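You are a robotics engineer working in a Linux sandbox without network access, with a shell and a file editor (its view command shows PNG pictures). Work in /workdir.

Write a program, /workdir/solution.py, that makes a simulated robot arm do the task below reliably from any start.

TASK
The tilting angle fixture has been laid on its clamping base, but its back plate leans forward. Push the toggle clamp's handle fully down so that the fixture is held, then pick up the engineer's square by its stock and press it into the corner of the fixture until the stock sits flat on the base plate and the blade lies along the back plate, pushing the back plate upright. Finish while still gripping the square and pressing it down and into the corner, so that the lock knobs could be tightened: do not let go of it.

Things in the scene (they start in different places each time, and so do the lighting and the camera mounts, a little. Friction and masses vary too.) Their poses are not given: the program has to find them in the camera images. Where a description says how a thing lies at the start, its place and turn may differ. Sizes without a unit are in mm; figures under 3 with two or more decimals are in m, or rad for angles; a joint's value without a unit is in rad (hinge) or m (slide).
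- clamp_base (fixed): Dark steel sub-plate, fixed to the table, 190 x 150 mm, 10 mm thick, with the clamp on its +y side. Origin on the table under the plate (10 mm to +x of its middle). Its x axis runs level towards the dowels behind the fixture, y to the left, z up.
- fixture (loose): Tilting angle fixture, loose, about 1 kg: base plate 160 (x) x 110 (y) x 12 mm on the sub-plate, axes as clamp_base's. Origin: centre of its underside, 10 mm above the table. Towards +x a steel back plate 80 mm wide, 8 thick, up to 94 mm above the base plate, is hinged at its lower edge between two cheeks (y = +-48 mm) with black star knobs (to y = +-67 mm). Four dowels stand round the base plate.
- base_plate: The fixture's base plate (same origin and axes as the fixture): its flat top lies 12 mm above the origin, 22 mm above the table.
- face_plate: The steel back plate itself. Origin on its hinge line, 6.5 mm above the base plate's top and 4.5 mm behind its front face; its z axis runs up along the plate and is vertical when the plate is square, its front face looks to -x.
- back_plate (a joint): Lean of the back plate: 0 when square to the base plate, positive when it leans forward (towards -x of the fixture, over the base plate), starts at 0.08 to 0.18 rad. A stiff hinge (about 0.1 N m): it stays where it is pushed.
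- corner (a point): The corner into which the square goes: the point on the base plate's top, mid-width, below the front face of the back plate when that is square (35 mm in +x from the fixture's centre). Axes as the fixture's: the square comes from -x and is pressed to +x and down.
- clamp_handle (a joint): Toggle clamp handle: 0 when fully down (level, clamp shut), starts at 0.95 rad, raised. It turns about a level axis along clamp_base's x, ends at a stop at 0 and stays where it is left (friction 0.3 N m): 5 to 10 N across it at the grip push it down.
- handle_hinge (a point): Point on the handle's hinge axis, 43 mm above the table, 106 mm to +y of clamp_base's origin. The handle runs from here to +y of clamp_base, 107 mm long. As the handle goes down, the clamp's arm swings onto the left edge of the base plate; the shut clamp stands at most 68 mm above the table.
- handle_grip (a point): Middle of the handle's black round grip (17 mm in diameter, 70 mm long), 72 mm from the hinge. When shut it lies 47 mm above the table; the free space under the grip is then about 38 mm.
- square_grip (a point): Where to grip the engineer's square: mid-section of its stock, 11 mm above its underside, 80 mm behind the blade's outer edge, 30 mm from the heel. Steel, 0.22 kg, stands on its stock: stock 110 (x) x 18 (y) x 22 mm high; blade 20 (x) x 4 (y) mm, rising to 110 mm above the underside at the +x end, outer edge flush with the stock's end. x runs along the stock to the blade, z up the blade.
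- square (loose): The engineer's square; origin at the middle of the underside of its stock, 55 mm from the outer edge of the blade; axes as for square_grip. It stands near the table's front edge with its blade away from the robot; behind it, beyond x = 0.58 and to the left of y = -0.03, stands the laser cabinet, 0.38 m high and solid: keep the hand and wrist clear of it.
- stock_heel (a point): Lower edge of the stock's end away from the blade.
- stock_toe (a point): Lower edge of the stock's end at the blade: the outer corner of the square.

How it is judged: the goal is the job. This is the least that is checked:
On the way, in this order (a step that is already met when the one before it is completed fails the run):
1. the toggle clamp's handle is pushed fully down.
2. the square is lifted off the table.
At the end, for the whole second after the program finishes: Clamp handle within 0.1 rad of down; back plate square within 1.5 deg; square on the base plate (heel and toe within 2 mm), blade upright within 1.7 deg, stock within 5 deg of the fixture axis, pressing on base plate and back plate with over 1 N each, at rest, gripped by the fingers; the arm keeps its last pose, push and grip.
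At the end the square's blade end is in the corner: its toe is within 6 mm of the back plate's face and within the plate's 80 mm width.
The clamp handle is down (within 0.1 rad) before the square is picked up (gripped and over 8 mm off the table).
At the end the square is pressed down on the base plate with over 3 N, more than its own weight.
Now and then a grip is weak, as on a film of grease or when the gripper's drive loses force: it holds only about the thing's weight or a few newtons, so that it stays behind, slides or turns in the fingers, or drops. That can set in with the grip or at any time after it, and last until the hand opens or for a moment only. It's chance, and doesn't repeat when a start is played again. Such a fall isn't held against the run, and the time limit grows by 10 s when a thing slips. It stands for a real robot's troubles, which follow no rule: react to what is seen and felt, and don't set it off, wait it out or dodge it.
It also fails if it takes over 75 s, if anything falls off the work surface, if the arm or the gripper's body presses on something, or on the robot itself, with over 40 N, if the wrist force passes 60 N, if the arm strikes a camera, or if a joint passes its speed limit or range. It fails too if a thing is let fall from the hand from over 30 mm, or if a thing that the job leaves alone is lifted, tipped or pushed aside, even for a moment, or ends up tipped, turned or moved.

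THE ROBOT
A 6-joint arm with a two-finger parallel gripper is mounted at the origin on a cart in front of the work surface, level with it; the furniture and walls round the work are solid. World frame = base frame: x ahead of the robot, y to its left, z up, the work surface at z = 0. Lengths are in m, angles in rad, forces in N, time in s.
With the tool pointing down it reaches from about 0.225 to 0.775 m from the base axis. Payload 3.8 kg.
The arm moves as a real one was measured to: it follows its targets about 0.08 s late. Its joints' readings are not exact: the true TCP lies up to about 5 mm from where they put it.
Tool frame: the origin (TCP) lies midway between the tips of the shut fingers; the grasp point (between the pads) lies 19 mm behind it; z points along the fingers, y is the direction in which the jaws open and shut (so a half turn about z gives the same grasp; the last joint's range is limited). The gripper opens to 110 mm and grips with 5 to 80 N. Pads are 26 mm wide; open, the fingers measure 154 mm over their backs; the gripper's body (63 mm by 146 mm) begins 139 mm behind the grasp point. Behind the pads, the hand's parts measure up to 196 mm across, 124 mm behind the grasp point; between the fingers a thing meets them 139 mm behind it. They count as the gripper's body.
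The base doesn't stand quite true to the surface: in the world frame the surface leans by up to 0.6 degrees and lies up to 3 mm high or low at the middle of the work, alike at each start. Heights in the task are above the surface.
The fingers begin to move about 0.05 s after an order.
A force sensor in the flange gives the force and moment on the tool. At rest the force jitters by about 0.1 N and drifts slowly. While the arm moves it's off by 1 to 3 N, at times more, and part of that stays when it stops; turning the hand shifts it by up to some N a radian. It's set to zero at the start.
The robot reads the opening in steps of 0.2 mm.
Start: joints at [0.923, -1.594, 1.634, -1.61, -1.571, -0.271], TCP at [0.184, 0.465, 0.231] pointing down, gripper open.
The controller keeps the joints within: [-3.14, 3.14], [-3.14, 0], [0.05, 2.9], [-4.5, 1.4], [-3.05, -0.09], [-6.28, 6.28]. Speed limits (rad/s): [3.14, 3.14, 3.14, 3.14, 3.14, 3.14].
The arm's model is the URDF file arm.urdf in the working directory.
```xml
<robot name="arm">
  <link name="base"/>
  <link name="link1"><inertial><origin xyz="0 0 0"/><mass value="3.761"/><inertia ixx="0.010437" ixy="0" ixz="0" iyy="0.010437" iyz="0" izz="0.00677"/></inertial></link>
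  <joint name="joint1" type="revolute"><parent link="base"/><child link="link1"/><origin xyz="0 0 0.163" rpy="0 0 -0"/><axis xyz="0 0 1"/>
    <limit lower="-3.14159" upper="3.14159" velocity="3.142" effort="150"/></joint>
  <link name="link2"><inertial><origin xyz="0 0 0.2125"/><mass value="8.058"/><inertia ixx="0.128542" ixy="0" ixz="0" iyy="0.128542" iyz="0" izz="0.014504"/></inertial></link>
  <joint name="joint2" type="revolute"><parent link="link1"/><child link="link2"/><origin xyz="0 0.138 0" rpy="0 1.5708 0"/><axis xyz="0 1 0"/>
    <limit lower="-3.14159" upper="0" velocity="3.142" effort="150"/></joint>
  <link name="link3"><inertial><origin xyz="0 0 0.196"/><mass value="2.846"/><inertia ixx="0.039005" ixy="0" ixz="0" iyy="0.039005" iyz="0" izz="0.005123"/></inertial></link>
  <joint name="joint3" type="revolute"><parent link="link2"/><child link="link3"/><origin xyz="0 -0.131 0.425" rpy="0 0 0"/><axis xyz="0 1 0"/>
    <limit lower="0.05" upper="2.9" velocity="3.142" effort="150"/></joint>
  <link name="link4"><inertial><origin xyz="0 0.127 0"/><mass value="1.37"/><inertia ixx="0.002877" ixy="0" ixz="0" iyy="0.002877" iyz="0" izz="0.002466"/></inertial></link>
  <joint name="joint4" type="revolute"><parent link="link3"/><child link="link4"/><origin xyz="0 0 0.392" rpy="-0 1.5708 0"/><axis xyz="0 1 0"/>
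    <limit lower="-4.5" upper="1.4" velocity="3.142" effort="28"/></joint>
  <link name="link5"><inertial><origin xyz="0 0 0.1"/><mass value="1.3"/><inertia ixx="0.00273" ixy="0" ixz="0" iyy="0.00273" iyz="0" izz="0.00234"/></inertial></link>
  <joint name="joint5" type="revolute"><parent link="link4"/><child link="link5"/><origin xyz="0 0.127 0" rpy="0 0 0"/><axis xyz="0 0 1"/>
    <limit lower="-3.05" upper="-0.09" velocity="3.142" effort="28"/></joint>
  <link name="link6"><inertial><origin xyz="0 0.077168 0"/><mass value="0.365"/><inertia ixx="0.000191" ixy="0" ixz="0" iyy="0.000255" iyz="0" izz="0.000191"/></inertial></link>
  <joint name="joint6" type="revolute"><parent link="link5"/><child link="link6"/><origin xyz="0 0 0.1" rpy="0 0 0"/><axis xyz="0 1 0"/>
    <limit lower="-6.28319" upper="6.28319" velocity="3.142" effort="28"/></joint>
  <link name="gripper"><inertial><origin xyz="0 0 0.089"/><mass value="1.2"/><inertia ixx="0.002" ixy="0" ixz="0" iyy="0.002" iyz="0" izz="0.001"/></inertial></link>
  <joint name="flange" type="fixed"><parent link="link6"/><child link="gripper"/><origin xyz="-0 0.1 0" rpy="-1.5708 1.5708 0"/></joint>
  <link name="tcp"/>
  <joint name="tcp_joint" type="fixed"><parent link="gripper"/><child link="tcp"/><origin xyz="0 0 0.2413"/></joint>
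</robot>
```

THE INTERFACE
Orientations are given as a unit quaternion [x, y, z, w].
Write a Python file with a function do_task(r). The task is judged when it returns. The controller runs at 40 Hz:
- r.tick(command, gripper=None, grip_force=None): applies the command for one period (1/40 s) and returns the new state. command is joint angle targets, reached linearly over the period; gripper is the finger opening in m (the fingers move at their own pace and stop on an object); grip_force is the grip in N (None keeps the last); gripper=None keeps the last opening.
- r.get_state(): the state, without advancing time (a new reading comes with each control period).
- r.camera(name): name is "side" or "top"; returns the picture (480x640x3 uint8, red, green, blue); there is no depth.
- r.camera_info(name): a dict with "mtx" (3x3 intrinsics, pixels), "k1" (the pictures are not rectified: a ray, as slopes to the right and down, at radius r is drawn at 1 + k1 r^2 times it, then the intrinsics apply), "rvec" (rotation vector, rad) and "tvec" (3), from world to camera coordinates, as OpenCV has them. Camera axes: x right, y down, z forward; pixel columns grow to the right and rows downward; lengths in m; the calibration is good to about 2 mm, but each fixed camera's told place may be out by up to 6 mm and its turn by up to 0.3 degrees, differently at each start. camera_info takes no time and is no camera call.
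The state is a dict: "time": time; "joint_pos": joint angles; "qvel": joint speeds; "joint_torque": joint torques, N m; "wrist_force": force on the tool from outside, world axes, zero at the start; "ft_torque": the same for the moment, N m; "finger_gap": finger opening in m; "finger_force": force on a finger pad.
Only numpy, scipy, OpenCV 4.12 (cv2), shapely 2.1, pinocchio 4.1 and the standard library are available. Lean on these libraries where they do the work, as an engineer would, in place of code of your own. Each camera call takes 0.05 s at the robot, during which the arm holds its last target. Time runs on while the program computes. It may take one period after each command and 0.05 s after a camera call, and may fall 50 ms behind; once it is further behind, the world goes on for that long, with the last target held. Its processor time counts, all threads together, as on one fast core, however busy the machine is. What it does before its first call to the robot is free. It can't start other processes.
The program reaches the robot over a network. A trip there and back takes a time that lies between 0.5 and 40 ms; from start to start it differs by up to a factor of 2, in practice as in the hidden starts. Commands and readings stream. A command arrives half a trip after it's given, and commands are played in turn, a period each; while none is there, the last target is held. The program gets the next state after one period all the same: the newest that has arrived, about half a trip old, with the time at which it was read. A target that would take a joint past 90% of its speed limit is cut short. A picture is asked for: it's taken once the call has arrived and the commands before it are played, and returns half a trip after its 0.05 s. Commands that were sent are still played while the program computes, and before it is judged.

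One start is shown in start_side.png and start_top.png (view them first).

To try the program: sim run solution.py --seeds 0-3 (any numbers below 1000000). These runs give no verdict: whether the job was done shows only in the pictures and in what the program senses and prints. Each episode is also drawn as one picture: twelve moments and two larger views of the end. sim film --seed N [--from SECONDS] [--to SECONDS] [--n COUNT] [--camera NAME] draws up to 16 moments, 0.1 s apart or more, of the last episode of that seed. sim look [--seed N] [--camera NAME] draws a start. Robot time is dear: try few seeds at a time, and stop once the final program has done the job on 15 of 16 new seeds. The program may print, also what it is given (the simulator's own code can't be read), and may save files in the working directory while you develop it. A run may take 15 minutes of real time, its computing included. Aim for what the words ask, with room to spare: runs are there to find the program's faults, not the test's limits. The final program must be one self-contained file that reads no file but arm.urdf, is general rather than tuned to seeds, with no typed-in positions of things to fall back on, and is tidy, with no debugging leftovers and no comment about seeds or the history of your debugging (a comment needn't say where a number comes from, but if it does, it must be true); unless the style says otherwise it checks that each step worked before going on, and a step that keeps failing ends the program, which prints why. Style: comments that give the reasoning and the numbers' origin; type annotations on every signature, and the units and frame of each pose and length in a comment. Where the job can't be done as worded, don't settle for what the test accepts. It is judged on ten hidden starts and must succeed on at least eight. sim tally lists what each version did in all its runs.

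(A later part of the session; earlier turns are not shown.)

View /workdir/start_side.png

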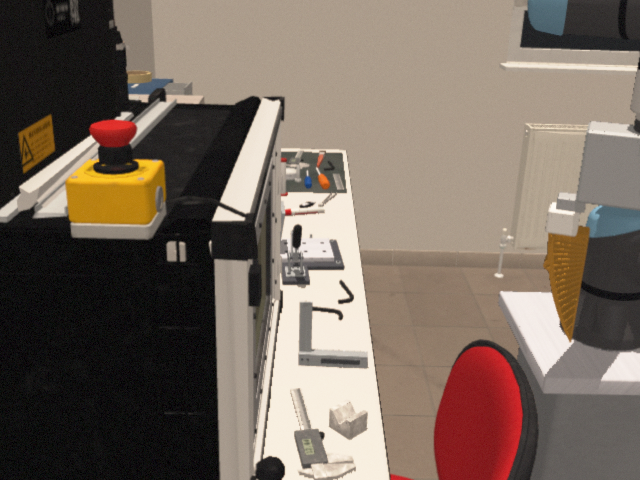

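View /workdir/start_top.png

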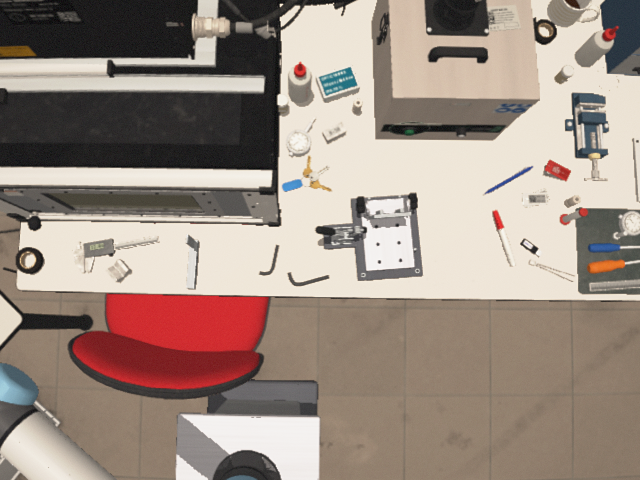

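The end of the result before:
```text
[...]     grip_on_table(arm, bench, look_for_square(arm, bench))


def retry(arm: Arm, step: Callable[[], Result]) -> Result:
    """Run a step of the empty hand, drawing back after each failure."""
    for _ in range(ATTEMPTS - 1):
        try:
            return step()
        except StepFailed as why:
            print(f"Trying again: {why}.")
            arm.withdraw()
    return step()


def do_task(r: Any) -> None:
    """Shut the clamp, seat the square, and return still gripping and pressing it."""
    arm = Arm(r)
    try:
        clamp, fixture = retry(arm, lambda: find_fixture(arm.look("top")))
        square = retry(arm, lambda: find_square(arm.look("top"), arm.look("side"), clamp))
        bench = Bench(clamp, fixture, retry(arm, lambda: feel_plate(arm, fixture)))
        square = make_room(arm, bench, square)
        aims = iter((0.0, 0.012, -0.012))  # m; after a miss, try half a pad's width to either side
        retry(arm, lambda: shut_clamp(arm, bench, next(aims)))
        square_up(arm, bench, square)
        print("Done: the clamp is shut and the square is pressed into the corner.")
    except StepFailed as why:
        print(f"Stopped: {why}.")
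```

```bash
cd /workdir; sim run solution.py --seeds 5000-5007 > f1.log; sim run solution.py --seeds 5008-5015 > f2.log; cat f1.log f2.log | grep -v printed; sim tally | tail -3
```

```text
seed 5000: ran (32.67 s, 1.54 s of it while the program computed)
  peaks (forces smoothed over 0.04 s; joint_speed as a share of its limit): {'wrist_N': 17.22, 'joint_speed': 0.62}
    Seated with 10.7 N ahead and 12.2 N down, the toe -5.7 mm from the corner as seen, the fingertips 3.9 mm above the base plate.
    Done: the clamp is shut and the square is pressed into the corner.
seed 5001: ran (34.93 s, 1.76 s of it while the program computed)
  peaks (forces smoothed over 0.04 s; joint_speed as a share of its limit): {'wrist_N': 17.39, 'joint_speed': 0.64}
    Poor grip: 16.9 mm, 10 N.
    Seated with 10.5 N ahead and 12.0 N down, the toe -1.6 mm from the corner as seen, the fingertips 3.8 mm above the base plate.
    Done: the clamp is shut and the square is pressed into the corner.
seed 5002: ran (32.87 s, 1.62 s of it while the program computed)
  peaks (forces smoothed over 0.04 s; joint_speed as a share of its limit): {'wrist_N': 16.97, 'joint_speed': 0.62}
    Seated with 10.9 N ahead and 12.4 N down, the toe -3.7 mm from the corner as seen, the fingertips 3.8 mm above the base plate.
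    Done: the clamp is shut and the square is pressed into the corner.
seed 5003: ran (35.14 s, 1.7 s of it while the program computed)
  peaks (forces smoothed over 0.04 s; joint_speed as a share of its limit): {'wrist_N': 16.71, 'joint_speed': 0.64}
    Poor grip: 16.8 mm, 11 N.
    Seated with 10.8 N ahead and 12.1 N down, the toe +1.4 mm from the corner as seen, the fingertips 3.9 mm above the base plate.
    Done: the clamp is shut and the square is pressed into the corner.
seed 5004: ran (48.99 s, 3.04 s of it while the program computed)
  peaks (forces smoothed over 0.04 s; joint_speed as a share of its limit): {'wrist_N': 17.32, 'joint_speed': 0.64}
    Squaring up failed: the square slipped out of the fingers.
    Poor grip: 17.4 mm, 6 N.
    Seated with 10.9 N ahead and 12.0 N down, the toe +5.2 mm from the corner as seen, the fingertips 3.4 mm above the base plate.
    Done: the clamp is shut and the square is pressed into the corner.
seed 5005: ran (33.69 s, 1.36 s of it while the program computed)
  peaks (forces smoothed over 0.04 s; joint_speed as a share of its limit): {'wrist_N': 18.4, 'joint_speed': 0.62}
    Seated with 10.7 N ahead and 12.5 N down, the toe +1.0 mm from the corner as seen, the fingertips 4.1 mm above the base plate.
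    Done: the clamp is shut and the square is pressed into the corner.
seed 5006: ran (35.01 s, 1.36 s of it while the program computed)
  peaks (forces smoothed over 0.04 s; joint_speed as a share of its limit): {'wrist_N': 16.98, 'joint_speed': 0.71}
    Seated with 10.6 N ahead and 12.0 N down, the toe +3.3 mm from the corner as seen, the fingertips 3.9 mm above the base plate.
    Done: the clamp is shut and the square is pressed into the corner.
seed 5007: ran (34.52 s, 1.45 s of it while the program computed)
  peaks (forces smoothed over 0.04 s; joint_speed as a share of its limit): {'wrist_N': 16.98, 'joint_speed': 0.66}
    Seated with 10.7 N ahead and 11.8 N down, the toe +0.7 mm from the corner as seen, the fingertips 3.8 mm above the base plate.
    Done: the clamp is shut and the square is pressed into the corner.
seed 5000 drawn, picture: /workdir/pics/film_74_5000.png
seed 5001 drawn, picture: /workdir/pics/film_74_5001.png
seed 5002 drawn, picture: /workdir/pics/film_74_5002.png
seed 5003 drawn, picture: /workdir/pics/film_74_5003.png
seed 5004 drawn, picture: /workdir/pics/film_74_5004.png
seed 5005 drawn, picture: /workdir/pics/film_74_5005.png
seed 5006 drawn, picture: /workdir/pics/film_74_5006.png
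seed 5007 drawn, picture: /workdir/pics/film_74_5007.png
8 run
seed 5008: ran (34.74 s, 1.49 s of it while the program computed)
  peaks (forces smoothed over 0.04 s; joint_speed as a share of its limit): {'wrist_N': 17.18, 'joint_speed': 0.69}
    Seated with 10.6 N ahead and 12.1 N down, the toe +7.0 mm from the corner as seen, the fingertips 3.9 mm above the base plate.
    Done: the clamp is shut and the square is pressed into the corner.
seed 5009: ran (34.13 s, 1.56 s of it while the program computed)
  peaks (forces smoothed over 0.04 s; joint_speed as a share of its limit): {'wrist_N': 18.75, 'joint_speed': 0.62}
    Seated with 11.0 N ahead and 12.5 N down, the toe -1.3 mm from the corner as seen, the fingertips 4.1 mm above the base plate.
    Done: the clamp is shut and the square is pressed into the corner.
seed 5010: ran (34.79 s, 1.61 s of it while the program computed)
  peaks (forces smoothed over 0.04 s; joint_speed as a share of its limit): {'wrist_N': 17.92, 'joint_speed': 0.63}
    Seated with 10.6 N ahead and 12.8 N down, the toe -0.7 mm from the corner as seen, the fingertips 4.0 mm above the base plate.
    Done: the clamp is shut and the square is pressed into the corner.
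seed 5011: ran (33.12 s, 1.44 s of it while the program computed)
  peaks (forces smoothed over 0.04 s; joint_speed as a share of its limit): {'wrist_N': 17.0, 'joint_speed': 0.62}
    Seated with 10.7 N ahead and 12.0 N down, the toe -0.7 mm from the corner as seen, the fingertips 5.9 mm above the base plate.
    Done: the clamp is shut and the square is pressed into the corner.
seed 5012: ran (34.18 s, 1.62 s of it while the program computed)
  peaks (forces smoothed over 0.04 s; joint_speed as a share of its limit): {'wrist_N': 16.6, 'joint_speed': 0.63}
    Seated with 10.8 N ahead and 12.0 N down, the toe -1.1 mm from the corner as seen, the fingertips 3.8 mm above the base plate.
    Done: the clamp is shut and the square is pressed into the corner.
seed 5013: ran (34.35 s, 1.71 s of it while the program computed)
  peaks (forces smoothed over 0.04 s; joint_speed as a share of its limit): {'wrist_N': 17.37, 'joint_speed': 0.63}
    Seated with 10.8 N ahead and 12.3 N down, the toe -5.8 mm from the corner as seen, the fingertips 3.7 mm above the base plate.
    Done: the clamp is shut and the square is pressed into the corner.
seed 5014: ran (35.21 s, 1.64 s of it while the program computed)
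  peaks (forces smoothed over 0.04 s; joint_speed as a share of its limit): {'wrist_N': 18.55, 'joint_speed': 0.63}
    Seated with 10.7 N ahead and 12.3 N down, the toe +4.5 mm from the corner as seen, the fingertips 4.0 mm above the base plate.
    Done: the clamp is shut and the square is pressed into the corner.
seed 5015: ran (33.62 s, 1.71 s of it while the program computed)
  peaks (forces smoothed over 0.04 s; joint_speed as a share of its limit): {'wrist_N': 17.34, 'joint_speed': 0.62}
    Seated with 10.5 N ahead and 12.6 N down, the toe -6.5 mm from the corner as seen, the fingertips 3.7 mm above the base plate.
    Done: the clamp is shut and the square is pressed into the corner.
seed 5008 drawn, picture: /workdir/pics/film_82_5008.png
seed 5009 drawn, picture: /workdir/pics/film_82_5009.png
seed 5010 drawn, picture: /workdir/pics/film_82_5010.png
seed 5011 drawn, picture: /workdir/pics/film_82_5011.png
seed 5012 drawn, picture: /workdir/pics/film_82_5012.png
seed 5013 drawn, picture: /workdir/pics/film_82_5013.png
seed 5014 drawn, picture: /workdir/pics/film_82_5014.png
seed 5015 drawn, picture: /workdir/pics/film_82_5015.png
8 run
version 16, dev.py: 1 runs, on seeds 19; peak wrist force 17 N, highest fall 0 mm, largest shift of a thing to be left alone 0 mm
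version 17, dev.py: 1 runs, on seeds 20; peak wrist force 19 N, highest fall 10 mm, largest shift of a thing to be left alone 0 mm
version 18, solution.py as it stands: 16 runs, on seeds 5000-5015; peak wrist force 19 N, highest fall 0 mm, largest shift of a thing to be left alone 0 mm
```

```bash
cd /workdir; python - <<'E'
import cv2,glob,numpy as np
o=[]
for s in range(5000,5016):
    im=cv2.imread(glob.glob(f'pics/film_*_{s}.png')[0]);a=im[675:,:600][145:295,270:450];b=im[675:,600:][140:290,240:360]
    t=cv2.resize(np.hstack([a,b]),None,fx=2,fy=2,interpolation=cv2.INTER_CUBIC);cv2.putText(t,str(s),(5,290),0,.6,(0,255,255),2);o.append(t)
o+=[0*o[0]]*2
cv2.imwrite('m.png',np.vstack([np.hstack(o[i:i+3]) for i in range(0,18,3)]))
E
sim film --seed 5004 --from 20.5 --to 25 --n 12
```

View /workdir/m.png

View /workdir/pics/film_74_5004.png

```text
picture: /workdir/pics/part_1_5004.png
```

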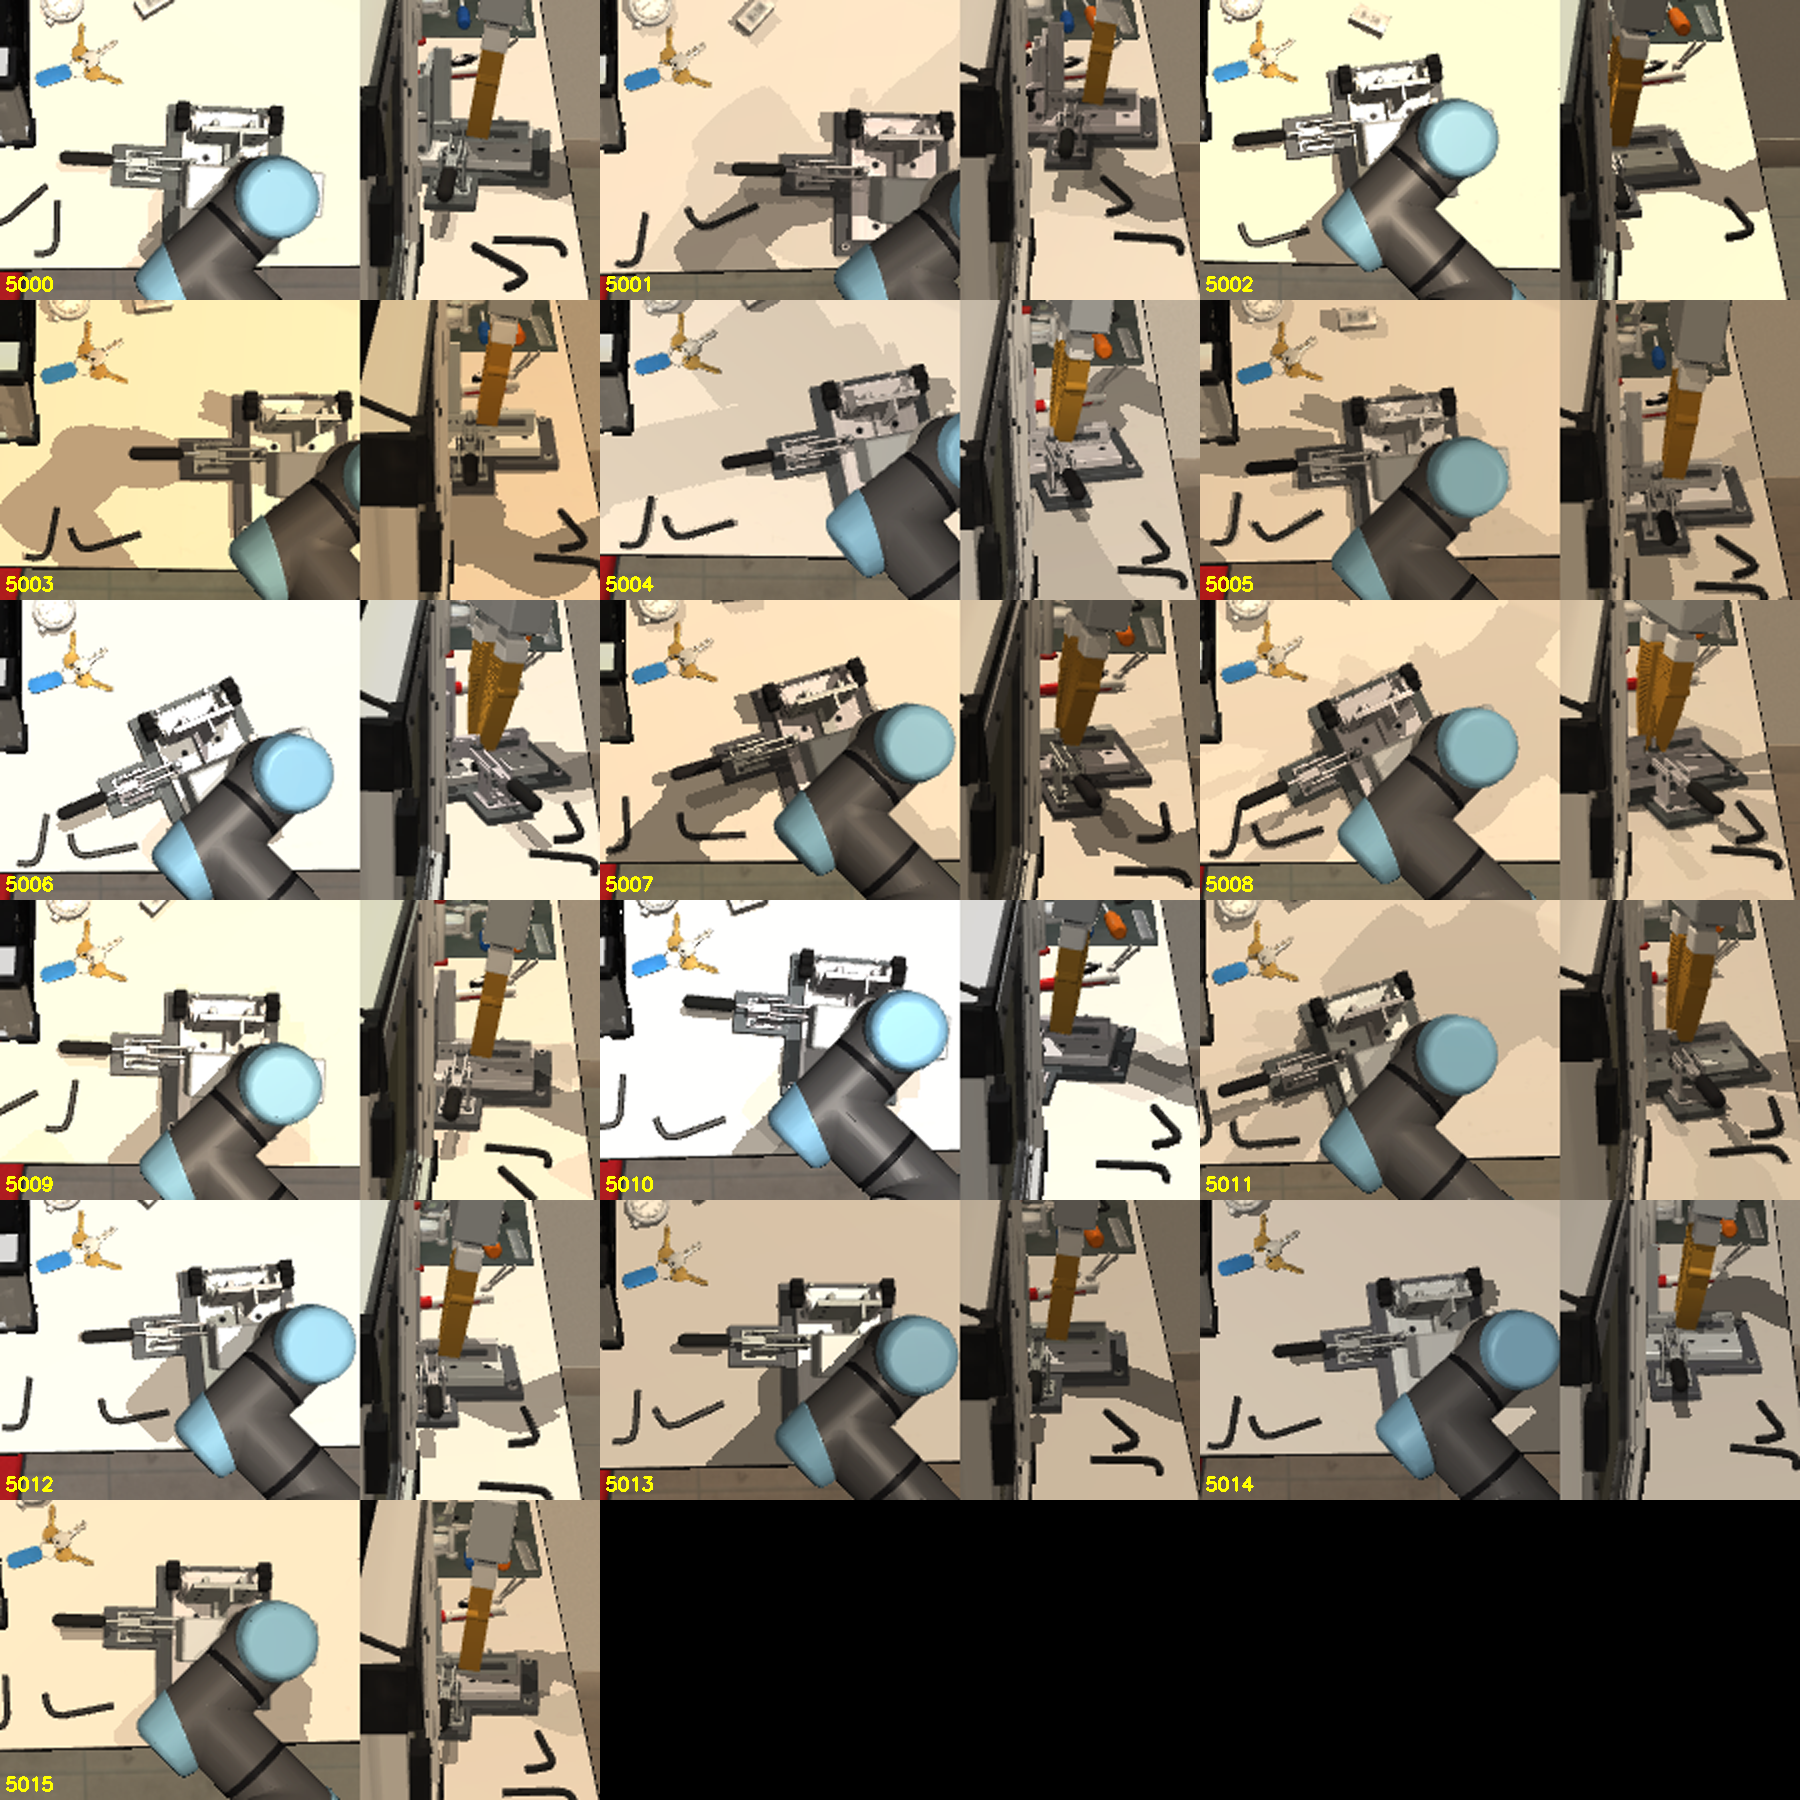

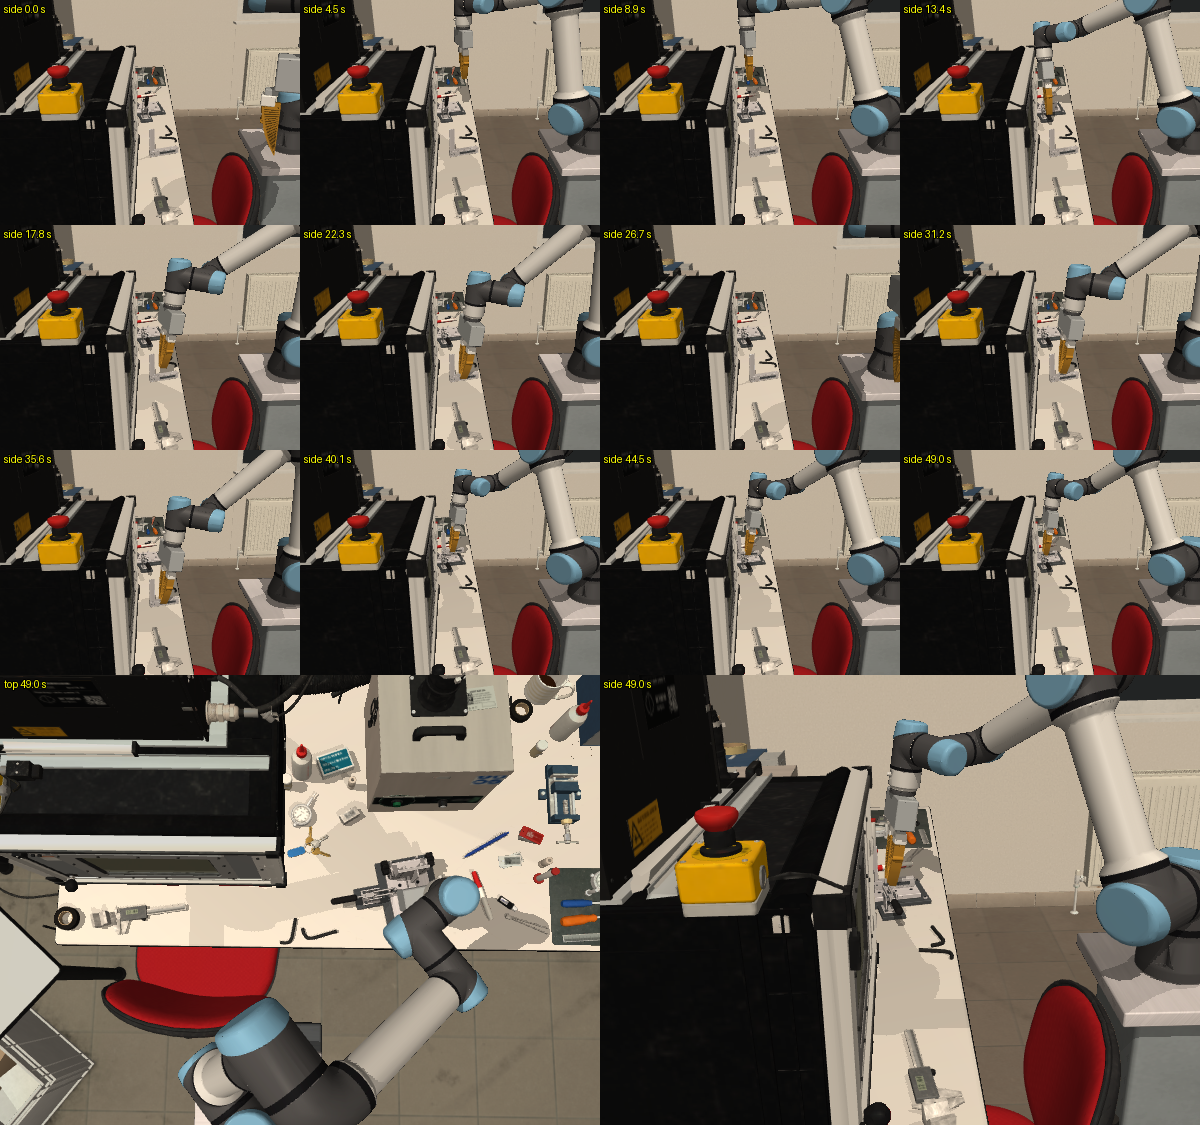

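```bash
cd /workdir; mkdir -p dev; for f in *; do case $f in solution.py|arm.urdf|start_*.png|pics|dev) ;; *) mv "$f" dev/;; esac; done; ls; sim tally | tail -1
```

```text
arm.urdf
dev
pics
solution.py
start_side.png
start_top.png
version 18, solution.py as it stands: 16 runs, on seeds 5000-5015; peak wrist force 19 N, highest fall 0 mm, largest shift of a thing to be left alone 0 mm
```

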